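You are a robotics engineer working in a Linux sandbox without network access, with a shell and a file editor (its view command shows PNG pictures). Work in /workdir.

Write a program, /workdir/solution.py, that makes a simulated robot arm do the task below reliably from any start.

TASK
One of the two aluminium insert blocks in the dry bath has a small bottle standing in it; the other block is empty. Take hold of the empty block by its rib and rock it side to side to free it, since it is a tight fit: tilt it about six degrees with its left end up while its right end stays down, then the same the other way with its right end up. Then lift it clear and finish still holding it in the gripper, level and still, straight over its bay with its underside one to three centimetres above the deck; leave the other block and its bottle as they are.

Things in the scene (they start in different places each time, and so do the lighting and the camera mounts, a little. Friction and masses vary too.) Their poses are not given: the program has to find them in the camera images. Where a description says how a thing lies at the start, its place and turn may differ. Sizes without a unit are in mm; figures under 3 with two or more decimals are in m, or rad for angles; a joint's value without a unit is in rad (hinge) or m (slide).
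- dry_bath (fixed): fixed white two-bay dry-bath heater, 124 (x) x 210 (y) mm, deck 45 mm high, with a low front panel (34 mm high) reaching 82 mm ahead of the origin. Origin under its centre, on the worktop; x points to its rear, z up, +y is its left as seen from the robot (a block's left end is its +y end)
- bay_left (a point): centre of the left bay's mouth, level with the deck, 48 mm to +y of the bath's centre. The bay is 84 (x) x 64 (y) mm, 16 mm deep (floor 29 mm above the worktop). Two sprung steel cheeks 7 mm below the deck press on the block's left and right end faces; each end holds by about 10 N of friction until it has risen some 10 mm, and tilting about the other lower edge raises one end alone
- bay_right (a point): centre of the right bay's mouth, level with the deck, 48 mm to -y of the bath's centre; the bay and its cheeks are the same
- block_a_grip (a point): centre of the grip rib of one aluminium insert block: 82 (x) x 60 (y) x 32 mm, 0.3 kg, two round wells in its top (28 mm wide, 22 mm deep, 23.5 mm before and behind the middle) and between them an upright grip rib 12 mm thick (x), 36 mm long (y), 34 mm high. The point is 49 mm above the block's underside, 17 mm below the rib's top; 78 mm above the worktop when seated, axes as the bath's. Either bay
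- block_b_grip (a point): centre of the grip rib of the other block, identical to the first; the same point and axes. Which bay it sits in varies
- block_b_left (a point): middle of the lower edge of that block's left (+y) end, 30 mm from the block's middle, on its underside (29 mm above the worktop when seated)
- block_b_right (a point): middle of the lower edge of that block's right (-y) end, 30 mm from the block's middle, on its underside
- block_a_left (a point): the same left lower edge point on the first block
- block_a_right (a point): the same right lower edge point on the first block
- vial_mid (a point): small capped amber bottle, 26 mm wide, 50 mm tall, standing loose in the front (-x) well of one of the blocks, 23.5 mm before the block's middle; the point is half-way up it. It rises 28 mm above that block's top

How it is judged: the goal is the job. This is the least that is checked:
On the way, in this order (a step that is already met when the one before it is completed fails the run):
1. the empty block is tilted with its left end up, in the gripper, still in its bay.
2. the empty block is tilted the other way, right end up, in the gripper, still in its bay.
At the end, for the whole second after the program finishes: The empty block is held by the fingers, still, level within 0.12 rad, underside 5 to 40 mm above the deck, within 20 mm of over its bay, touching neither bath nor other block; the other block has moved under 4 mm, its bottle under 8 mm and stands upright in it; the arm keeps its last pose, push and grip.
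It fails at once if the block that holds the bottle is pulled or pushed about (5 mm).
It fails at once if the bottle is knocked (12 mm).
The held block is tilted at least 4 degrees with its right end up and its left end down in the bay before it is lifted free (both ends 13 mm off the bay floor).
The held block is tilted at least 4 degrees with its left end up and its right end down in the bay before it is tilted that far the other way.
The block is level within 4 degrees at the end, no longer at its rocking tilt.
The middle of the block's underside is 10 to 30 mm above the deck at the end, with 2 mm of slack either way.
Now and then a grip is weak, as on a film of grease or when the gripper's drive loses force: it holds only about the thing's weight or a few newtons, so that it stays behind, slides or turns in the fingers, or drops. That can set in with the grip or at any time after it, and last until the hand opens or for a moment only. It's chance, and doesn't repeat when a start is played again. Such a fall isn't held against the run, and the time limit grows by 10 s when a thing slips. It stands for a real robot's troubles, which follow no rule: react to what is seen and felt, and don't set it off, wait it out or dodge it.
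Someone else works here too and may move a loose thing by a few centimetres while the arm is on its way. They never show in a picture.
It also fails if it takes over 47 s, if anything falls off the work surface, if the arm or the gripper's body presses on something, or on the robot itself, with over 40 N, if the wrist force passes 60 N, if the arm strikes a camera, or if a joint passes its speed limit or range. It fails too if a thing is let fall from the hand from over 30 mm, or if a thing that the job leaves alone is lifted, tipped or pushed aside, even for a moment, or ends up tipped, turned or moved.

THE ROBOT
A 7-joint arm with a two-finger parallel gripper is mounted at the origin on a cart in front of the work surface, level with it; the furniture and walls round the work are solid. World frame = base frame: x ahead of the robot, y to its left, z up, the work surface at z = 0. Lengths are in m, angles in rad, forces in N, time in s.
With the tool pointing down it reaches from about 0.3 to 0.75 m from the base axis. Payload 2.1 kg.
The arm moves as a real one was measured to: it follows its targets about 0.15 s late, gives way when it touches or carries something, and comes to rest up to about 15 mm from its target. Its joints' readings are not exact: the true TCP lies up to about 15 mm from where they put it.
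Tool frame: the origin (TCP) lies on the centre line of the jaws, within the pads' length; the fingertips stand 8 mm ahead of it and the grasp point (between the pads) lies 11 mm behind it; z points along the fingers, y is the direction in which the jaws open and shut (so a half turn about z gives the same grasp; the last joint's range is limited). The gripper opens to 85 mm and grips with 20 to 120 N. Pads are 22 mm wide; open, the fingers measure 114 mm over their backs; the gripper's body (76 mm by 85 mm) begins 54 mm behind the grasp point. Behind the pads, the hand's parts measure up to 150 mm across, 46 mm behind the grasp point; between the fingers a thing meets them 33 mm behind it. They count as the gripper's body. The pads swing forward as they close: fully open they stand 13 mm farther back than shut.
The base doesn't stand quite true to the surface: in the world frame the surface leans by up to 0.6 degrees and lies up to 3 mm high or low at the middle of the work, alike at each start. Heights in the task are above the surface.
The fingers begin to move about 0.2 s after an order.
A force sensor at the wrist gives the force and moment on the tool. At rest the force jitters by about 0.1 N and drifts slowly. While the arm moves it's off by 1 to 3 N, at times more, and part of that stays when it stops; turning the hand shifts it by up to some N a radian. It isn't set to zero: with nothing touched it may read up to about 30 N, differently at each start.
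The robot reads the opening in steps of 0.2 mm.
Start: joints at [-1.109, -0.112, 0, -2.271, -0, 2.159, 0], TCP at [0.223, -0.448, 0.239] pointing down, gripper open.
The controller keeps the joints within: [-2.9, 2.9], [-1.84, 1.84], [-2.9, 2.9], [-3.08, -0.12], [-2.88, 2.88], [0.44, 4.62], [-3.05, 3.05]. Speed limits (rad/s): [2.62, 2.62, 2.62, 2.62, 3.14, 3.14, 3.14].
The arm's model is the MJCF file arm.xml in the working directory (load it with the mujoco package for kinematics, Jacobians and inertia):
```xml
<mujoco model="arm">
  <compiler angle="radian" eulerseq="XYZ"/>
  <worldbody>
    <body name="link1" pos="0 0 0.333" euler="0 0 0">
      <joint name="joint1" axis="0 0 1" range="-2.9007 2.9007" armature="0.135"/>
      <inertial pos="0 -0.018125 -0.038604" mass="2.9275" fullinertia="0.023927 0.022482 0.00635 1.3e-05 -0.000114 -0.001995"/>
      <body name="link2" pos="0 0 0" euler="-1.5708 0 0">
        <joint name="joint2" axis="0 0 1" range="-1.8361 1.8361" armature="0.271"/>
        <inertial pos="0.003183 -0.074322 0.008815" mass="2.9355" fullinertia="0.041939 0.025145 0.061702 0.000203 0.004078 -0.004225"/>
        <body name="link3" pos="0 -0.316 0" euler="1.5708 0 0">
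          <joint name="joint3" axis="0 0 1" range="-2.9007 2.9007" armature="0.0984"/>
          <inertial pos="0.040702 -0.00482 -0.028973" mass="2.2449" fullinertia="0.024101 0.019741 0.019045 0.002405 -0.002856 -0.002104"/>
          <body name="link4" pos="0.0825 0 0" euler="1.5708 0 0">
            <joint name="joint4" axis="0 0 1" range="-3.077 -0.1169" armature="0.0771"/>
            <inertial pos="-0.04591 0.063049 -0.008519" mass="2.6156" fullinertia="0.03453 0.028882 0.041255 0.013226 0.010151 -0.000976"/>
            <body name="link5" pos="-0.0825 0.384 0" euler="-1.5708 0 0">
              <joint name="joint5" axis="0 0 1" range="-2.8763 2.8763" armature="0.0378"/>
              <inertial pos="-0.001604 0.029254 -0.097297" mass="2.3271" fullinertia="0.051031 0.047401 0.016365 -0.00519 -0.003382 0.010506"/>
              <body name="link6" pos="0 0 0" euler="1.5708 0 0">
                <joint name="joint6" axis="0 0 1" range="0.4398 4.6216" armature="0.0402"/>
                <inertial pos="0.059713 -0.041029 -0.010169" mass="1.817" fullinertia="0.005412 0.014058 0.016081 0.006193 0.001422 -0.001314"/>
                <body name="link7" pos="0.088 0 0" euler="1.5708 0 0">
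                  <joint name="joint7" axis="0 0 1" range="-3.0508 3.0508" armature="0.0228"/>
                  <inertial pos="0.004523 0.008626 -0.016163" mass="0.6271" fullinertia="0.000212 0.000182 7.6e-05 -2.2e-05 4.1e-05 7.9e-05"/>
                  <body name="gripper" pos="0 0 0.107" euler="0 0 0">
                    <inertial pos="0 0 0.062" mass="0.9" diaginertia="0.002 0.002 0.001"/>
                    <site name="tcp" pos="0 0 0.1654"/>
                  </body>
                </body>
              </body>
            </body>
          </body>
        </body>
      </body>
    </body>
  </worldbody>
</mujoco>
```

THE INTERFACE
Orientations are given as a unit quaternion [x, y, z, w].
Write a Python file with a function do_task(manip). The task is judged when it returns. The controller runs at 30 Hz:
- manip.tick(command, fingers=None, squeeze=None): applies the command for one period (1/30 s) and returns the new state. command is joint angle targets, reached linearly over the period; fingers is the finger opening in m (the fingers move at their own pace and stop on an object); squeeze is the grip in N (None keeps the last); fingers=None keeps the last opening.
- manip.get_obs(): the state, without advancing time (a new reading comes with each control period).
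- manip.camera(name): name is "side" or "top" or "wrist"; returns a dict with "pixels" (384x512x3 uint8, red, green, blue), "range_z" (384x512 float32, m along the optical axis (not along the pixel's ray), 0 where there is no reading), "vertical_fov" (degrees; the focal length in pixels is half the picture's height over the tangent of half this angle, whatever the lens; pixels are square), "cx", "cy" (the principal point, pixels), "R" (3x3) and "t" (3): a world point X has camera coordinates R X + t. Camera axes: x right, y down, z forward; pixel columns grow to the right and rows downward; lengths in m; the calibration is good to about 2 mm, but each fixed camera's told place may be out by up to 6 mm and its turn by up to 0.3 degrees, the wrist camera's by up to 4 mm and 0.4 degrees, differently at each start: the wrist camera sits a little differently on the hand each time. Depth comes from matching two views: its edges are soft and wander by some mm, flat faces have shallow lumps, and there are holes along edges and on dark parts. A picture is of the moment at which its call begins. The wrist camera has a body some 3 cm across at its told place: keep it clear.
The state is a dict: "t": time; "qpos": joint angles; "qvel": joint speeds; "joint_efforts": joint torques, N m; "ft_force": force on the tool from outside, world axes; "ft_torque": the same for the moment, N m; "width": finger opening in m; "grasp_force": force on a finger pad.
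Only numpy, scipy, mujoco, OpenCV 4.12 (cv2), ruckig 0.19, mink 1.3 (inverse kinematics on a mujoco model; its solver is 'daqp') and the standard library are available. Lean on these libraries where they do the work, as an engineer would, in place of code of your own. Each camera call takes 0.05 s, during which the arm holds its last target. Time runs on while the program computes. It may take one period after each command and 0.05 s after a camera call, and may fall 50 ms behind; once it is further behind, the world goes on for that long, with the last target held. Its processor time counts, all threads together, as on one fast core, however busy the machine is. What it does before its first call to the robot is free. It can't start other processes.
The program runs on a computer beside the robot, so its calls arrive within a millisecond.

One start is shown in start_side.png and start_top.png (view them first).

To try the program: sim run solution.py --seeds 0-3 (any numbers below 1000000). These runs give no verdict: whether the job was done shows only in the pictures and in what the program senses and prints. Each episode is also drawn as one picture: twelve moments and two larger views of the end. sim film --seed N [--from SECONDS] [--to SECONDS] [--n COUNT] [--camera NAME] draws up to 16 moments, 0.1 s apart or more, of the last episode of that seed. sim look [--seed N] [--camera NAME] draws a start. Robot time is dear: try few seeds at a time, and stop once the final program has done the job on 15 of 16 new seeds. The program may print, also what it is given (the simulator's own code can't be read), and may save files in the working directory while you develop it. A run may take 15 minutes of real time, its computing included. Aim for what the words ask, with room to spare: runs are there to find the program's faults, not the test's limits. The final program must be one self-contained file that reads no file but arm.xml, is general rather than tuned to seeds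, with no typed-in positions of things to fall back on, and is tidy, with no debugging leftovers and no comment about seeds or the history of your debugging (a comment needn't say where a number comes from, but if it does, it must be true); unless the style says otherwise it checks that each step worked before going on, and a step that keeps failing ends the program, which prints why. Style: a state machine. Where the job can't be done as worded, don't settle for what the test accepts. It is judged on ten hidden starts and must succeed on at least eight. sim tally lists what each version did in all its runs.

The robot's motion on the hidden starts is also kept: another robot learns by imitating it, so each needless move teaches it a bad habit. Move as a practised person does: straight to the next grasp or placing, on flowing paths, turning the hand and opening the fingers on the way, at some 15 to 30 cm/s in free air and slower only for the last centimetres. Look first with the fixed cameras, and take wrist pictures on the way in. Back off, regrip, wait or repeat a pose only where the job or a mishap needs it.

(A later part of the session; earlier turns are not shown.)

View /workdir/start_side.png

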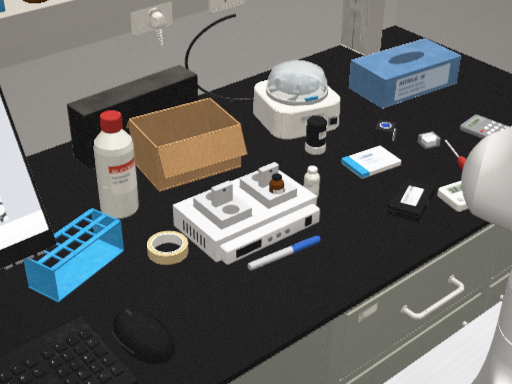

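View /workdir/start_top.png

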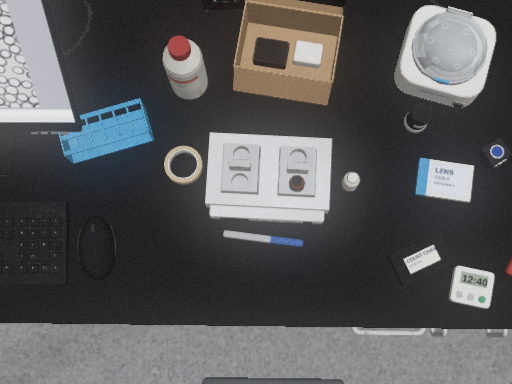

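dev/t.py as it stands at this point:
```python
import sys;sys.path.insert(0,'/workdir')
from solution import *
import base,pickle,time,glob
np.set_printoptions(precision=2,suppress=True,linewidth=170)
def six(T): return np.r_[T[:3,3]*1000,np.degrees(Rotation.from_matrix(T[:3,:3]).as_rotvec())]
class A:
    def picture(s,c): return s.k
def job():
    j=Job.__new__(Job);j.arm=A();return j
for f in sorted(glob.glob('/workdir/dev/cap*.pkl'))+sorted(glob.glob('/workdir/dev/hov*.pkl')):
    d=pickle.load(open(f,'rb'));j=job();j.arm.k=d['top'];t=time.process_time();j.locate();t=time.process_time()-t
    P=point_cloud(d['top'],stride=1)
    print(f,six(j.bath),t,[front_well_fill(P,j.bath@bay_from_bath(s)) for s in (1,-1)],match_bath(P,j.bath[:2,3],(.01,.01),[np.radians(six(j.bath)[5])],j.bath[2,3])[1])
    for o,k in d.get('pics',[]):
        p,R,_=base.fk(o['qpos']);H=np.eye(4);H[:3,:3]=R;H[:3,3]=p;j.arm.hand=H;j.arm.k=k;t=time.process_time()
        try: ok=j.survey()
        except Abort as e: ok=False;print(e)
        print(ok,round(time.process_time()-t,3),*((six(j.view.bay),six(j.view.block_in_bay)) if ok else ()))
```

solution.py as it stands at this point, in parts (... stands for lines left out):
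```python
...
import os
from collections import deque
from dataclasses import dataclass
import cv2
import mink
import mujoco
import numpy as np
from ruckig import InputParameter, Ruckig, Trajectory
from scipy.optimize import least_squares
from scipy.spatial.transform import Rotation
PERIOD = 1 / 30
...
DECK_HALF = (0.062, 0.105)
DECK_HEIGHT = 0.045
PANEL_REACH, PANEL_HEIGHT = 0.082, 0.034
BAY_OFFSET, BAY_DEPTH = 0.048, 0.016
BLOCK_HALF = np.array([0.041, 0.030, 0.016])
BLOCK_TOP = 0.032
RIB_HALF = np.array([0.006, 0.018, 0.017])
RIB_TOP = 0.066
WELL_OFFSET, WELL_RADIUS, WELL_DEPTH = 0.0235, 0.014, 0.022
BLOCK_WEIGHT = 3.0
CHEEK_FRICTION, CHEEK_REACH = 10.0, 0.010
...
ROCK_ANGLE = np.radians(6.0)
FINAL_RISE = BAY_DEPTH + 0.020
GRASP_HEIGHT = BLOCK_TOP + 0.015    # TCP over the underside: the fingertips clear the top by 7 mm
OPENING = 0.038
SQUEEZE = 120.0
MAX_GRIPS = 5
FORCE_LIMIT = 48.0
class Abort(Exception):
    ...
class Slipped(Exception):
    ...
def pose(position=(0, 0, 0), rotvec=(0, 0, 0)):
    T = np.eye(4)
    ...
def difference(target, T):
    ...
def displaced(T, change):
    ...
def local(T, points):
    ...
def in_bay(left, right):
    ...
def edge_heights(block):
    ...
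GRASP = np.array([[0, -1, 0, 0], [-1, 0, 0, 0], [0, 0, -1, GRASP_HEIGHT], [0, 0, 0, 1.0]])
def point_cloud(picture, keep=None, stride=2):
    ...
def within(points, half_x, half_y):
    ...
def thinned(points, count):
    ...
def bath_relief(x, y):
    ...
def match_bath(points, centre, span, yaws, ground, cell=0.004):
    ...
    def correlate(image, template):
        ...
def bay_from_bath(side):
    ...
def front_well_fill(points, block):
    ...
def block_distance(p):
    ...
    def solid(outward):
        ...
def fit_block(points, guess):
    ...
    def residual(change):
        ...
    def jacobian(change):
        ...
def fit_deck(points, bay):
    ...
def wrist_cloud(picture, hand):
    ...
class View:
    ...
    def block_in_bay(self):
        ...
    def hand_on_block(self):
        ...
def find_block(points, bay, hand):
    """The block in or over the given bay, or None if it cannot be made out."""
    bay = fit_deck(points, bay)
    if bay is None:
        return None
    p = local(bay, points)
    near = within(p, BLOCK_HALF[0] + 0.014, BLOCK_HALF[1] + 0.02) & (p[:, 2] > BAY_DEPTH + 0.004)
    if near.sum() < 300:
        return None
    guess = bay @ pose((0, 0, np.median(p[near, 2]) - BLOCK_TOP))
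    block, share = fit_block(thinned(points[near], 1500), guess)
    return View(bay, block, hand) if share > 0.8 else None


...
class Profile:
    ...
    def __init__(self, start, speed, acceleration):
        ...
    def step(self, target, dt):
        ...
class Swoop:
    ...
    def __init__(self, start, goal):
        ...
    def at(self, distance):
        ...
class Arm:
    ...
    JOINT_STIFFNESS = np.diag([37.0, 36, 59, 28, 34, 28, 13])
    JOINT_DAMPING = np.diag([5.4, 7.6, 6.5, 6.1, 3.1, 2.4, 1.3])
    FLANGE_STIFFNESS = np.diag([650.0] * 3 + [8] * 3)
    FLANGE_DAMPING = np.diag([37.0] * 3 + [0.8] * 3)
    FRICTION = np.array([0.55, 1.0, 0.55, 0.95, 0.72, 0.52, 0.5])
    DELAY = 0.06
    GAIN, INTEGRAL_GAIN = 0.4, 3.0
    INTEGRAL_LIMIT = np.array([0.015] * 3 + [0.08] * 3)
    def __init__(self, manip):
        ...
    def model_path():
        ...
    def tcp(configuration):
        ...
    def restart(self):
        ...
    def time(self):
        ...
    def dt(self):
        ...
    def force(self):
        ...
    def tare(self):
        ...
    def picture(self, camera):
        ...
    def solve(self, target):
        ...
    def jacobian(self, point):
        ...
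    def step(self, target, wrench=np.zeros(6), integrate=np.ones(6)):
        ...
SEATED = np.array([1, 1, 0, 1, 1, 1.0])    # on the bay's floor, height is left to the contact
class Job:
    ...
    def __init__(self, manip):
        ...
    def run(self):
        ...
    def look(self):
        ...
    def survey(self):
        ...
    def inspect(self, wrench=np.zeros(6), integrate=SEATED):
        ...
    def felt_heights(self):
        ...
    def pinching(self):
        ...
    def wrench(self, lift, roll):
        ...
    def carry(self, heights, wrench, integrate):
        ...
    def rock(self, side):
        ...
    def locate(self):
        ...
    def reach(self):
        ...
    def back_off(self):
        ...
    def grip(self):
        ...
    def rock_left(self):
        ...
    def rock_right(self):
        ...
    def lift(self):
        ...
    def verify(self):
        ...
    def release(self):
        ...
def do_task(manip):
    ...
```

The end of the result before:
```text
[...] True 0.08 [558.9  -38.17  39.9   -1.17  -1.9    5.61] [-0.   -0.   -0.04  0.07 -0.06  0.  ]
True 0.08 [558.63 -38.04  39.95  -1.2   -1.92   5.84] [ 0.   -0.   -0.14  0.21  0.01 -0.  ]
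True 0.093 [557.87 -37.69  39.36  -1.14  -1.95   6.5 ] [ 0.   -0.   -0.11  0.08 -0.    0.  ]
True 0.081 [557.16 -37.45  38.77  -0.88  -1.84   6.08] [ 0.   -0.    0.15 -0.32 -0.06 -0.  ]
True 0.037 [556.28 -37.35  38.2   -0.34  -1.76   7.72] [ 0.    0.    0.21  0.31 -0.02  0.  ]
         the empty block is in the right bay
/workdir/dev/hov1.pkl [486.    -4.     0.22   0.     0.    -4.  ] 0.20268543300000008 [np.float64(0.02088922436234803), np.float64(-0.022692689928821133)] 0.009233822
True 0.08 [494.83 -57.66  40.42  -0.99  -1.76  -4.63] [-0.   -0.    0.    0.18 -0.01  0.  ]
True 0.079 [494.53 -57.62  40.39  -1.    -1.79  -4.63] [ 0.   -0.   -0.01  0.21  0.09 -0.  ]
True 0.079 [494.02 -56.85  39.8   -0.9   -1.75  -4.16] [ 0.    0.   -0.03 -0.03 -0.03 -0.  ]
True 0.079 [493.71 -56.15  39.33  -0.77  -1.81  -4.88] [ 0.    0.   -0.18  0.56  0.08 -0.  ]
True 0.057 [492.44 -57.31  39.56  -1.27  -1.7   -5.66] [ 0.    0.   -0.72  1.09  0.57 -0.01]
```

```bash
cd /workdir/dev; OPENBLAS_NUM_THREADS=1 python t.py | tail -14; env | grep -i thread; cat > th.py <<'E'
import os,time,cv2,numpy as np
def do_task(m):
    print({k:v for k,v in os.environ.items() if 'THREAD' in k},cv2.getNumThreads(),os.getcwd(),globals().get('__file__'))
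    a=np.random.rand(100000,3);t=time.process_time();w=time.time()
    for i in range(50):a@np.eye(3)
    print(time.process_time()-t,time.time()-w)
E
cd ..; sim run dev/th.py --seeds 0; cd dev; OPENBLAS_NUM_THREADS=1 python -m cProfile -s cumtime t.py | grep -E "solution|least_sq" | head -20
```

```text
         the empty block is in the right bay
/workdir/dev/hov0.pkl [542.    12.    -0.91   0.     0.     6.  ] 0.05281027100000002 [np.float64(0.017483618592200323), np.float64(-0.021681864492064107)] 0.009456582
True 0.026 [558.9  -38.17  39.9   -1.17  -1.9    5.61] [-0.   -0.   -0.04  0.07 -0.06  0.  ]
True 0.02 [558.63 -38.04  39.95  -1.2   -1.92   5.84] [ 0.   -0.   -0.14  0.21  0.01 -0.  ]
True 0.022 [557.87 -37.69  39.36  -1.14  -1.95   6.5 ] [ 0.   -0.   -0.11  0.08 -0.    0.  ]
True 0.021 [557.16 -37.45  38.77  -0.88  -1.84   6.08] [ 0.   -0.    0.15 -0.32 -0.06 -0.  ]
True 0.014 [556.28 -37.35  38.2   -0.34  -1.76   7.72] [ 0.    0.    0.21  0.31 -0.02  0.  ]
         the empty block is in the right bay
/workdir/dev/hov1.pkl [486.    -4.     0.22   0.     0.    -4.  ] 0.052326510999999964 [np.float64(0.02088922436234803), np.float64(-0.022692689928821133)] 0.009233822
True 0.023 [494.83 -57.66  40.42  -0.99  -1.76  -4.63] [-0.   -0.    0.    0.18 -0.01  0.  ]
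True 0.023 [494.53 -57.62  40.39  -1.    -1.79  -4.63] [ 0.   -0.   -0.01  0.21  0.09 -0.  ]
True 0.021 [494.02 -56.85  39.8   -0.9   -1.75  -4.16] [ 0.    0.   -0.03 -0.03 -0.03 -0.  ]
True 0.02 [493.71 -56.15  39.33  -0.77  -1.81  -4.88] [ 0.    0.   -0.18  0.56  0.08 -0.  ]
True 0.017 [492.44 -57.31  39.56  -1.27  -1.7   -5.66] [ 0.    0.   -0.72  1.09  0.57 -0.01]
seed 0: ran (1.3 s)
  peaks (forces smoothed over 0.04 s; joint_speed as a share of its limit): {'wrist_N': 0.05, 'joint_speed': 0.0}
  printed:
    {'OPENBLAS_NUM_THREADS': '1', 'OPENCV_FOR_THREADS_NUM': '1', 'OMP_NUM_THREADS': '1'} 1 /workdir /workdir/dev/th.py
    0.003998404000000011 0.006711721420288086
1 run
        2    0.000    0.000    0.585    0.292 solution.py:1(<module>)
        8    0.006    0.001    0.430    0.054 solution.py:538(locate)
       34    0.122    0.004    0.418    0.012 solution.py:132(match_bath)
       10    0.003    0.000    0.218    0.022 solution.py:460(survey)
      776    0.001    0.000    0.215    0.000 solution.py:146(correlate)
       10    0.001    0.000    0.150    0.015 solution.py:249(find_block)
       10    0.000    0.000    0.139    0.014 solution.py:189(fit_block)
       20    0.002    0.000    0.137    0.007 least_squares.py:266(least_squares)
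       42    0.054    0.001    0.117    0.003 solution.py:170(front_well_fill)
       36    0.069    0.002    0.103    0.003 solution.py:99(point_cloud)
      151    0.000    0.000    0.098    0.001 least_squares.py:262(__call__)
       75    0.005    0.000    0.077    0.001 solution.py:194(jacobian)
      376    0.019    0.000    0.077    0.000 solution.py:177(block_distance)
      223    0.060    0.000    0.060    0.000 solution.py:76(local)
      752    0.006    0.000    0.058    0.000 solution.py:179(solid)
       76    0.000    0.000    0.020    0.000 solution.py:191(residual)
       10    0.003    0.000    0.018    0.002 solution.py:224(wrist_cloud)
      194    0.015    0.000    0.016    0.000 solution.py:118(bath_relief)
      275    0.007    0.000    0.008    0.000 solution.py:56(pose)
       10    0.001    0.000    0.008    0.001 solution.py:210(fit_deck)
```

```bash
cd /workdir; sed -i 's/thinned(points\[near\], 1500)/thinned(points[near], 3000)/' solution.py
cat > dev/tail.py <<'E'

# ---- dev logging
import pickle,glob
_LOG=[];_PICS=[];_J=[None]
def _six(T): return np.r_[T[:3,3]*1000,np.degrees(Rotation.from_matrix(T[:3,:3]).as_rotvec())]
_step=Arm.step
def _s(self,target,*a,**k):
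    try: _step(self,target,*a,**k)
    finally:
        j=_J[0]
        _LOG.append(dict(s=self.state,target=target,hand=self.hand,err=self.error,I=self.integral,f=self.state['ft_force']-self.force_zero,bay=j.bay,hold=j.hold))
Arm.step=_s
_pic=Arm.picture
def _p(self,c):
    k=_pic(self,c);_PICS.append((self.time,c,k,self.hand,_J[0].bay));return k
Arm.picture=_p
_fb=find_block
def find_block(*a):
    v=_fb(*a)
    with np.printoptions(precision=1,suppress=True,linewidth=200):
        print('   view',round(_J[0].arm.time,2),*(() if v is None else (_six(v.bay),'blk',_six(v.block_in_bay),'hand',difference(v.hand_on_block,GRASP)*([1000]*3+[57.3]*3))))
    return v
_init=Job.__init__
def _i(self,m): _J[0]=self;_init(self,m)
Job.__init__=_i
_do=do_task
def do_task(m):
    try:_do(m)
    finally:
        n=len(glob.glob('/workdir/dev/run*.pkl'));print('log',n)
        pickle.dump((_LOG,_PICS),open(f'/workdir/dev/run{n}.pkl','wb'))
E
cat > dev/go.sh <<'E'
cd /workdir; cat solution.py dev/tail.py $2 > dev/logged.py; sim run dev/logged.py --seeds $1
E
cat > dev/show.py <<'E'
import sys;sys.path.insert(0,'/workdir')
from solution import *
import pickle
np.set_printoptions(precision=1,suppress=True,linewidth=220,formatter={'float':lambda x:f'{x:5.1f}'})
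L,P=pickle.load(open(f'/workdir/dev/run{sys.argv[1]}.pkl','rb'))
S=np.array([1000]*3+[57.3]*3);t0=float(sys.argv[2]);st=int(sys.argv[3])
m0=None;prev=None
for i,l in enumerate(L):
    s=l['s']
    if l['hold'] is None: m0=s['ft_torque']
    v=0 if prev is None else np.linalg.norm(l['hand'][:3,3]-prev['hand'][:3,3])/(s['t']-prev['s']['t']);prev=l
    if s['t']<t0 or i%st: continue
    if l['hold'] is None: h=np.r_[difference(l['hand'],l['bay']@GRASP)[2]*1000,v*1000]
    else: h=1000*np.r_[edge_heights(np.linalg.inv(l['bay'])@l['target']@np.linalg.inv(l['hold'])),edge_heights(np.linalg.inv(l['bay'])@l['hand']@np.linalg.inv(l['hold']))]
    print(f"{s['t']:.2f}",h,'e',l['err']*S,'I',l['I']*S,'F',l['f'],'M',(s['ft_torque']-m0)*10,f"{s['width']*1000:.1f} {s['grasp_force']:.0f}")
E
bash dev/go.sh 0; python dev/show.py 0 0 3
```

```text
seed 0: ran (9.63 s)
  peaks (forces smoothed over 0.04 s; joint_speed as a share of its limit): {'wrist_N': 16.53, 'joint_speed': 0.34}
  printed:
     0.00 s  locate
             the empty block is in the left bay
     0.00 s  reach
       view 2.08 [567.2  -1.9  39.3  -0.8  -1.7 -16. ] blk [ 1.  -0.3 -0.1  0.1  0.1 -1.1] hand [-23.5 -45.8 126.9   0.5   1.7   4.9]
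       view 2.37 [567.2  -1.9  39.3  -0.5  -1.7 -16. ] blk [ 0.3  0.9 -0.  -0.   0.  -1.1] hand [ -4.  -13.3  93.9  -0.3   0.9   1.3]
       view 2.65 [567.2   2.1  39.   -0.5  -1.7 -16. ] blk [ 0.8 -2.6 -0.  -0.  -0.  -1. ] hand [ 0.2 -4.2 71.1 -0.3 -0.1  0.2]
     3.47 s  grip
       view 3.87 [567.3  -0.6  38.6  -0.4  -1.7 -17. ] blk [-0.9  0.5  0.3 -0.1  0.4  0.1] hand [-1.6 -0.7 -0.4 -0.2 -0.1 -0.2]
     3.87 s  rock_left
       view 4.92 [567.3  -0.6  38.5  -0.6  -1.7 -17. ] blk [-0.6  0.3  3.3  6.   0.3  0.2] hand [-1.5 -0.6 -0.3  0.1 -0.2 -0.2]
             tilt 6.0 degrees, lower end 0.1 mm up
     4.92 s  rock_right
       view 6.57 [567.2  -0.6  39.1  -0.4  -1.8 -17. ] blk [ 0.   0.6  3.  -5.7  0.3  0.1] hand [-1.7 -0.7 -0.3 -0.6 -0.3 -0.3]
             tilt 5.7 degrees, lower end 0.0 mm up
     6.57 s  lift
     7.98 s  verify
       view 8.28 [567.2  -0.6  39.2  -0.7  -1.7 -17.1] blk [-1.9 -0.6 35.   0.2  0.3  0.2] hand [-1.6 -0.7 -0.3 -0.3 -0.2 -0.2]
             off by [-1.9 -0.6 -1. ] mm, [0.2 0.3 0.2] degrees
    done: the block is held level over its bay
    log 0
seed 0 drawn, picture: /workdir/pics/film_10_0.png
1 run
0.08 [161.9   0.0] e [  0.1   0.1   0.0   0.0   0.0  -0.0] I [  0.0   0.0   0.0   0.0   0.0   0.0] F [ -0.1  -0.1   0.1] M [  0.0   0.0   0.0] 85.4 0
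0.18 [161.7   7.8] e [  0.9   1.2   0.1  -0.0  -0.0  -0.1] I [  0.1   0.1   0.0   0.0  -0.0  -0.0] F [ -0.8  -0.4   0.9] M [  0.0   0.0   0.0] 85.4 0
0.28 [160.0  97.8] e [  2.0   2.1   1.9  -0.2  -0.1  -0.3] I [  0.5   0.6   0.2  -0.0  -0.0  -0.1] F [ -0.7  -2.3  -0.4] M [  0.0   0.0   0.0] 82.0 0
0.38 [158.6 189.7] e [  0.9   1.1   3.3  -0.5  -0.3  -0.4] I [  1.0   1.2   0.9  -0.1  -0.1  -0.1] F [ -1.8  -0.7   0.7] M [  0.0   0.0   0.0] 68.5 0
0.48 [159.3 257.7] e [ -1.0  -0.3   2.5  -0.5  -0.3  -0.4] I [  1.1   1.4   1.9  -0.3  -0.2  -0.3] F [  0.3  -1.0   0.1] M [  0.0   0.0   0.0] 54.2 0
0.58 [161.4 301.9] e [ -1.8  -1.5   0.4  -0.2  -0.2  -0.4] I [  0.7   1.1   2.4  -0.4  -0.2  -0.4] F [ -1.6  -0.3  -0.9] M [  0.0   0.0   0.0] 39.2 0
0.68 [162.9 295.5] e [ -1.3  -2.7  -1.1  -0.0  -0.1  -0.2] I [  0.2   0.6   2.4  -0.4  -0.3  -0.5] F [ -0.7   0.9   0.4] M [  0.0   0.0   0.0] 37.9 0
0.78 [163.0 274.7] e [  0.7  -2.3  -1.2   0.0  -0.0  -0.0] I [  0.0  -0.2   2.0  -0.4  -0.3  -0.6] F [ -0.5  -0.0   0.4] M [  0.0   0.0   0.0] 37.9 0
0.88 [162.0 279.4] e [  2.1  -1.0  -0.3   0.0  -0.1   0.1] I [  0.4  -0.8   1.8  -0.4  -0.3  -0.5] F [  0.0  -1.2  -0.8] M [  0.0   0.0   0.0] 37.9 0
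0.98 [161.1 297.2] e [  1.6  -0.2   0.5  -0.1  -0.2   0.1] I [  1.0  -1.0   1.8  -0.4  -0.4  -0.5] F [  0.6  -1.4  -1.3] M [  0.0   0.0   0.0] 37.9 0
1.08 [160.7 304.6] e [  0.2  -0.2   0.6  -0.1  -0.2   0.0] I [  1.3  -1.0   1.9  -0.4  -0.4  -0.5] F [  1.8   0.4   0.2] M [  0.0   0.0   0.0] 37.9 0
1.18 [160.8 298.2] e [ -0.3  -0.7   0.2   0.0  -0.1   0.0] I [  1.3  -1.1   2.1  -0.5  -0.5  -0.5] F [  2.5  -1.0  -0.1] M [  0.0   0.0   0.0] 37.9 0
1.28 [160.6 289.0] e [ -0.1  -0.5  -0.1   0.1  -0.0   0.0] I [  1.3  -1.3   2.1  -0.4  -0.5  -0.5] F [  1.0  -0.6   0.1] M [  0.0   0.0   0.0] 37.9 0
1.38 [160.1 287.1] e [  0.1   0.2  -0.2   0.1   0.0   0.1] I [  1.3  -1.4   2.1  -0.4  -0.5  -0.5] F [  3.2   0.5  -0.1] M [  0.0   0.0   0.0] 37.9 0
1.48 [159.0 293.9] e [ -0.0   0.8   0.0   0.1  -0.0   0.1] I [  1.3  -1.3   2.0  -0.4  -0.5  -0.5] F [  3.1  -0.9   0.4] M [  0.0   0.0   0.0] 37.9 0
1.58 [157.4 299.3] e [ -0.4   0.7   0.4   0.0  -0.0   0.1] I [  1.3  -1.0   2.1  -0.4  -0.5  -0.4] F [  2.9  -0.5   0.2] M [  0.0   0.0   0.0] 37.9 0
1.68 [155.4 298.5] e [ -0.6   0.3   0.6   0.0  -0.1   0.1] I [  1.1  -0.9   2.2  -0.4  -0.5  -0.4] F [  2.9  -1.7  -0.6] M [  0.0   0.0   0.0] 37.9 0
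1.78 [153.1 294.0] e [ -0.5   0.1   0.4   0.0  -0.1   0.1] I [  1.0  -0.8   2.4  -0.4  -0.5  -0.4] F [  1.7  -1.0  -0.6] M [  0.0   0.0   0.0] 37.9 0
1.88 [150.0 291.5] e [ -0.3   0.2  -0.1   0.0  -0.0   0.1] I [  0.8  -0.8   2.4  -0.4  -0.5  -0.4] F [  4.1  -2.2  -0.5] M [  0.0   0.0   0.0] 37.9 0
1.98 [145.0 292.6] e [ -0.1   0.3  -0.7   0.0   0.0   0.1] I [  0.7  -0.7   2.3  -0.3  -0.5  -0.3] F [  3.8  -2.6   0.2] M [  0.0   0.0   0.0] 37.9 0
2.08 [136.7 293.6] e [ -0.2  -0.1  -0.9   0.0  -0.0   0.1] I [  0.7  -0.6   2.1  -0.3  -0.5  -0.3] F [  4.0  -2.0   0.3] M [  0.0   0.0   0.0] 37.9 0
2.23 [106.3 195.6] e [ -0.5  -1.7   0.9  -0.1  -0.3   0.3] I [  0.5  -1.0   2.0  -0.3  -0.6  -0.2] F [  0.1   1.0  -0.7] M [  0.0   0.0   0.0] 37.9 0
2.33 [ 95.6 110.0] e [ -0.5   1.4   3.0   0.3  -0.3   0.2] I [  0.3  -1.3   2.5  -0.3  -0.7  -0.2] F [  0.7   1.0  -2.2] M [  0.0   0.0   0.0] 37.9 0
2.48 [ 90.8  41.9] e [  0.4   4.0  -2.2   0.4   0.0   0.0] I [  0.2  -0.5   3.1  -0.2  -0.7  -0.1] F [ -0.4  -2.0   0.8] M [  0.0   0.0   0.0] 37.9 0
2.58 [ 83.5 134.9] e [  0.9   3.2  -7.3   0.3   0.1  -0.0] I [  0.4   0.7   1.8  -0.1  -0.7  -0.1] F [ -0.2  -2.5   3.7] M [  0.0   0.0   0.0] 37.9 0
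2.73 [ 52.8 224.8] e [  2.9  -2.3   1.5   0.2  -0.0   0.1] I [  0.9   1.2  -0.0  -0.0  -0.7  -0.1] F [  0.1   2.1  -3.9] M [  0.0   0.0   0.0] 37.9 0
2.83 [ 34.4 166.4] e [  1.5  -1.7   4.8   0.2  -0.1   0.1] I [  1.7   0.6   0.9   0.1  -0.7  -0.1] F [  0.1   1.1  -2.4] M [  0.0   0.0   0.0] 37.9 0
2.93 [ 20.3 129.9] e [ -0.4  -0.9   4.3   0.2   0.0   0.1] I [  1.9   0.1   2.3   0.1  -0.7  -0.1] F [  0.1   1.0  -2.5] M [  0.0   0.0   0.0] 37.9 0
3.03 [ 11.3  67.7] e [ -1.5   0.0   2.7   0.2   0.1   0.2] I [  1.7  -0.0   3.4   0.2  -0.7  -0.0] F [  0.2  -0.0  -2.8] M [  0.0   0.0   0.0] 37.9 0
3.13 [  9.6   1.8] e [ -1.7   0.3   0.1   0.2   0.1   0.1] I [  1.2   0.0   4.0   0.2  -0.6   0.0] F [  0.6   0.4  -1.9] M [  0.0   0.0   0.0] 37.9 0
3.23 [  9.4  10.0] e [ -1.5   0.3  -1.7   0.2   0.1   0.0] I [  0.7   0.1   3.8   0.3  -0.6   0.1] F [  0.3   0.2  -1.8] M [  0.0   0.0   0.0] 37.9 0
3.33 [  6.2  54.1] e [  0.5   0.3  -2.4   0.2  -0.1   0.0] I [  0.4   0.2   3.2   0.3  -0.6   0.1] F [ -0.1   0.3  -1.7] M [  0.0   0.0   0.0] 37.9 0
3.43 [  0.2  54.6] e [  1.6   0.2   0.2   0.2  -0.1   0.0] I [  0.7   0.3   2.7   0.4  -0.6   0.1] F [ -0.9   0.5  -2.6] M [  0.0   0.0   0.0] 37.9 0
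3.53 [ -1.7   2.8] e [  1.2   0.1   1.7   0.1  -0.1   0.0] I [  1.1   0.3   3.0   0.4  -0.7   0.1] F [ -0.2   0.2   0.0] M [  0.0   0.0   0.0] 37.9 0
3.63 [ -1.4   5.7] e [  0.7   0.1   1.3   0.1  -0.0   0.0] I [  1.4   0.3   3.4   0.5  -0.7   0.1] F [ -0.1  -0.3  -0.2] M [  0.0   0.0   0.0] 37.9 0
3.73 [ -1.1   3.6] e [  0.4   0.2   1.1   0.1   0.0   0.0] I [  1.6   0.4   3.8   0.5  -0.7   0.1] F [  0.2   0.1  -0.1] M [  0.0   0.0   0.0] 29.7 0
3.83 [ -1.0   4.7] e [  0.4   0.1   0.9   0.1  -0.0   0.0] I [  1.7   0.4   4.0   0.5  -0.7   0.1] F [-15.0   3.8  16.5] M [  0.0   0.0   0.0] 14.8 8
3.98 [  0.3   0.2   0.6   0.6] e [  0.1  -0.3  -0.3  -0.1  -0.2  -0.1] I [  1.7   0.4   4.0   0.5  -0.7   0.1] F [ -1.4   0.7  -0.1] M [  6.2  10.0   0.4] 9.8 118
4.08 [  0.3   0.0   0.8   0.7] e [  0.1  -0.9  -0.6  -0.0  -0.3  -0.1] I [  1.7   0.3   4.0   0.5  -0.8   0.1] F [ -1.4  -0.6  -3.7] M [  1.1  11.0   0.2] 9.8 118
4.18 [  1.0   0.0   1.1   0.6] e [  0.1  -0.5  -0.6  -0.1  -0.3  -0.1] I [  1.7   0.0   4.0   0.5  -0.9   0.1] F [ -0.9   0.6  -6.3] M [  4.6  10.2   0.6] 9.8 118
4.28 [  2.0   0.0   1.9   0.5] e [  0.2  -0.3  -0.5  -0.1  -0.1  -0.1] I [  1.8  -0.2   4.0   0.5  -0.9   0.0] F [ -0.9   0.6  -5.4] M [  4.7  10.3   0.4] 9.8 118
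4.38 [  3.0   0.0   3.1   0.4] e [  0.4   0.0  -0.5  -0.3   0.1  -0.1] I [  1.9  -0.2   4.0   0.4  -0.9   0.0] F [ -1.6   0.6  -5.6] M [  3.3  10.1   0.2] 9.8 118
4.48 [  4.0  -0.0   4.0   0.4] e [  0.4   0.0  -0.5  -0.2   0.2  -0.1] I [  2.0  -0.2   4.0   0.3  -0.9  -0.0] F [ -1.0   0.3  -5.3] M [  1.0  10.6   0.0] 9.8 118
4.58 [  5.0  -0.0   4.8   0.3] e [  0.4   0.0  -0.4  -0.1   0.1  -0.1] I [  2.1  -0.2   4.0   0.3  -0.9  -0.0] F [ -1.0  -0.3  -5.0] M [ -0.9  11.5   0.0] 9.8 118
4.68 [  5.8   0.0   5.7   0.3] e [  0.3   0.2  -0.3  -0.1  -0.0  -0.1] I [  2.2  -0.2   4.0   0.3  -0.9  -0.1] F [ -1.8  -0.9  -4.4] M [ -1.7  12.3  -0.0] 9.8 118
4.78 [  6.2  -0.0   6.3   0.2] e [  0.3   0.3  -0.2  -0.2  -0.1  -0.1] I [  2.3  -0.1   4.0   0.2  -0.9  -0.1] F [ -1.9  -0.9  -4.4] M [ -2.9  13.1   0.1] 9.8 118
4.88 [  6.3  -0.0   6.6   0.2] e [  0.2   0.2  -0.2  -0.2  -0.1  -0.1] I [  2.4  -0.0   4.0   0.2  -0.9  -0.1] F [ -2.3  -1.6  -4.4] M [ -5.5  14.7   0.2] 9.8 118
5.03 [  6.4   0.0   6.7   0.2] e [  0.2   0.2  -0.2  -0.2  -0.1  -0.1] I [  2.4   0.0   4.0   0.1  -0.9  -0.2] F [ -2.2  -1.4  -4.7] M [ -5.5  14.5   0.3] 9.8 118
5.13 [  5.9   0.0   6.0  -0.3] e [  0.9   0.6   0.3  -0.2  -0.2  -0.2] I [  2.6   0.1   4.0   0.1  -1.0  -0.2] F [  0.4   0.5   4.3] M [  5.5   3.4  -0.2] 9.8 119
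5.23 [  5.1   0.0   5.3  -0.4] e [  1.0   0.3   0.4  -0.0  -0.1  -0.2] I [  2.9   0.3   4.0   0.0  -1.0  -0.3] F [  0.8  -0.2   6.6] M [  3.7   3.8  -0.1] 9.8 119
5.33 [  4.1   0.0   4.3  -0.4] e [  0.8  -0.2   0.4   0.1   0.0  -0.1] I [  3.1   0.3   4.0   0.0  -1.0  -0.3] F [ -0.8   0.4   7.4] M [  4.0   9.1   0.4] 9.8 120
5.43 [  3.1   0.0   3.4  -0.3] e [  0.7  -0.5   0.4   0.1   0.2  -0.1] I [  3.4   0.2   4.0   0.0  -1.0  -0.4] F [ -1.7   0.7   8.7] M [  5.6  12.7   0.7] 9.8 120
5.53 [  2.1   0.0   2.5  -0.2] e [  0.7  -0.7   0.2   0.1   0.3  -0.0] I [  3.6   0.1   4.0   0.1  -1.0  -0.4] F [ -1.4   1.0   8.6] M [  7.6  12.4   0.9] 9.8 120
5.63 [  1.1   0.0   1.7  -0.1] e [  0.6  -0.8   0.2  -0.0   0.3  -0.0] I [  3.8  -0.2   4.0   0.1  -0.9  -0.4] F [ -2.3   1.9   8.4] M [  9.2  12.7   1.0] 9.8 120
5.73 [  0.1   0.0   0.8  -0.1] e [  0.5  -1.1   0.1  -0.0   0.2  -0.0] I [  3.9  -0.4   4.0   0.1  -0.8  -0.4] F [ -1.8   1.6   9.3] M [  9.9  12.9   0.9] 9.8 120
5.83 [ -0.0   0.9   0.2   0.3] e [  0.4  -1.1  -0.1  -0.0   0.1  -0.0] I [  4.1  -0.8   4.0   0.1  -0.7  -0.4] F [ -2.3   0.7   1.8] M [  8.1  11.6   1.1] 9.8 119
5.93 [ -0.0   1.9   0.5   1.6] e [  0.2  -0.4  -0.4  -0.1   0.2  -0.0] I [  4.2  -1.0   4.0   0.1  -0.7  -0.4] F [ -2.1   2.2  -4.5] M [ 13.9  13.3   1.1] 9.8 118
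6.03 [  0.0   2.9   0.6   2.7] e [  0.1  -0.7  -0.5  -0.1   0.2  -0.0] I [  4.2  -1.2   4.0   0.0  -0.6  -0.4] F [ -2.3   1.6  -5.8] M [ 12.1  13.0   0.8] 9.8 118
6.13 [ -0.0   3.9   0.6   3.7] e [ -0.1  -0.7  -0.5  -0.1   0.2  -0.0] I [  4.2  -1.4   4.0   0.0  -0.6  -0.4] F [ -2.8   1.6  -6.1] M [ 13.7  13.2   1.0] 9.8 118
6.23 [  0.0   4.9   0.6   4.8] e [ -0.2  -0.8  -0.6  -0.1   0.1  -0.0] I [  4.2  -1.6   4.0  -0.0  -0.5  -0.4] F [ -2.7   1.4  -5.9] M [ 14.8  12.5   0.7] 9.8 118
6.33 [  0.0   5.7   0.6   5.8] e [ -0.3  -0.9  -0.6  -0.1   0.1   0.0] I [  4.1  -1.9   4.0  -0.0  -0.5  -0.4] F [ -2.7   2.0  -5.7] M [ 16.5  12.6   0.8] 9.8 118
6.43 [  0.0   6.2   0.7   6.6] e [ -0.4  -0.9  -0.6  -0.0   0.1   0.0] I [  4.0  -2.1   4.0  -0.0  -0.5  -0.4] F [ -2.4   2.4  -6.3] M [ 17.8  11.8   0.6] 9.8 118
6.53 [  0.0   6.3   0.6   6.9] e [ -0.4  -0.8  -0.6   0.0   0.1   0.0] I [  3.9  -2.4   4.0  -0.0  -0.4  -0.4] F [ -2.2   2.8  -6.5] M [ 19.8  11.0   0.7] 9.8 118
6.68 [ -0.4   5.8  -0.0   6.4] e [ -0.5  -0.9  -0.6   0.0   0.0   0.0] I [  3.8  -2.7   3.9  -0.0  -0.4  -0.4] F [ -2.1   3.1  -6.0] M [ 20.2  11.5   0.4] 9.8 118
6.78 [  0.8   5.8   2.1   8.2] e [ -1.4  -1.5  -2.2   0.3   0.0   0.1] I [  3.6  -3.0   3.6  -0.0  -0.4  -0.4] F [ -4.6   2.4 -13.6] M [ 17.8  19.3   0.1] 9.8 117
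6.88 [  2.8   5.8   9.0  13.9] e [ -1.1  -0.4  -7.6   0.5  -0.2  -0.0] I [  3.1  -3.4   2.5   0.1  -0.4  -0.4] F [ -3.5   3.0  -5.8] M [ 16.8  20.0   0.3] 9.8 118
6.98 [  4.8   5.8  15.6  18.1] e [ -0.2   1.5 -12.0   0.2  -0.2  -0.0] I [  2.9  -3.3  -0.4   0.2  -0.5  -0.4] F [ -1.1   0.7  -1.9] M [  7.9  10.6   0.7] 9.8 118
7.08 [  7.5   7.5  15.1  15.2] e [ -0.2   2.9  -9.3   0.0   0.2   0.0] I [  2.8  -2.6  -3.7   0.2  -0.5  -0.4] F [ -1.6  -0.3  10.8] M [ -0.8  12.1   0.4] 9.8 121
7.18 [ 11.3  11.3  15.8  15.3] e [ -0.0   2.9  -6.6  -0.4   0.4  -0.2] I [  2.8  -1.7  -6.3   0.2  -0.4  -0.4] F [  0.6  -3.2   8.1] M [-12.1   6.8   0.2] 9.8 120
7.28 [ 16.1  16.1  15.7  15.5] e [ -0.3   2.9  -2.4  -0.1   0.4  -0.0] I [  2.7  -0.8  -7.9   0.1  -0.3  -0.5] F [  0.3  -1.5   4.9] M [ -2.4   8.6   1.0] 9.8 120
7.38 [ 21.1  21.1  15.7  15.7] e [ -0.6   2.7   2.4   0.1   0.4   0.1] I [  2.6   0.1  -8.2   0.1  -0.2  -0.5] F [  0.0  -3.1   1.3] M [ -6.2   8.4   1.2] 9.8 119
7.48 [ 26.1  26.1  16.1  16.1] e [ -1.0   2.6   7.0   0.1   0.4   0.1] I [  2.4   0.9  -7.0   0.1  -0.0  -0.4] F [  0.4  -0.4  -3.4] M [  3.9   6.0   0.4] 9.8 118
7.58 [ 30.3  30.3  17.8  17.9] e [ -2.0   1.2  10.0   0.2   0.2  -0.1] I [  2.1   1.6  -4.5   0.2   0.1  -0.4] F [  0.6  -0.0  -4.1] M [  4.5   6.2   0.4] 9.8 118
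7.68 [ 33.4  33.4  22.4  22.5] e [ -3.7  -0.0   9.1   0.2   0.1  -0.2] I [  1.3   1.8  -1.5   0.2   0.1  -0.5] F [ -0.1   0.2  -3.4] M [  4.8   5.5   0.4] 9.8 118
7.78 [ 35.3  35.3  28.7  28.8] e [ -3.8  -0.1   5.4   0.2   0.1  -0.2] I [  0.1   1.7   0.9   0.3   0.2  -0.5] F [  0.6   0.4  -3.4] M [  4.2   5.9   0.4] 9.8 118
7.88 [ 35.9  35.9  34.4  34.6] e [ -2.5  -0.0   1.1   0.2  -0.0  -0.1] I [ -0.9   1.7   2.0   0.3   0.2  -0.6] F [  0.4   0.3  -1.9] M [  4.5   5.8   0.3] 9.8 118
7.98 [ 36.0  36.0  36.8  37.0] e [ -1.2  -0.1  -1.0   0.1  -0.0  -0.1] I [ -1.5   1.7   2.1   0.4   0.2  -0.6] F [ -0.2  -0.1  -2.4] M [  4.7   6.0   0.3] 9.8 118
8.08 [ 36.0  36.0  35.8  35.9] e [  0.6  -0.1   0.2   0.1  -0.2  -0.1] I [ -1.7   1.7   1.9   0.4   0.2  -0.6] F [  0.0   0.3  -3.0] M [  4.6   6.3   0.4] 9.8 118
8.18 [ 36.0  36.0  35.1  35.3] e [  1.5  -0.1   0.9   0.1  -0.3  -0.1] I [ -1.4   1.7   2.0   0.4   0.1  -0.7] F [ -0.0  -0.1  -3.4] M [  4.3   6.3   0.4] 9.8 118
8.28 [ 36.0  36.0  35.1  35.3] e [  1.5  -0.1   0.9   0.1  -0.3  -0.1] I [ -1.0   1.7   2.3   0.5   0.0  -0.7] F [  0.4  -0.3  -2.9] M [  4.2   5.4   0.3] 9.8 118
```

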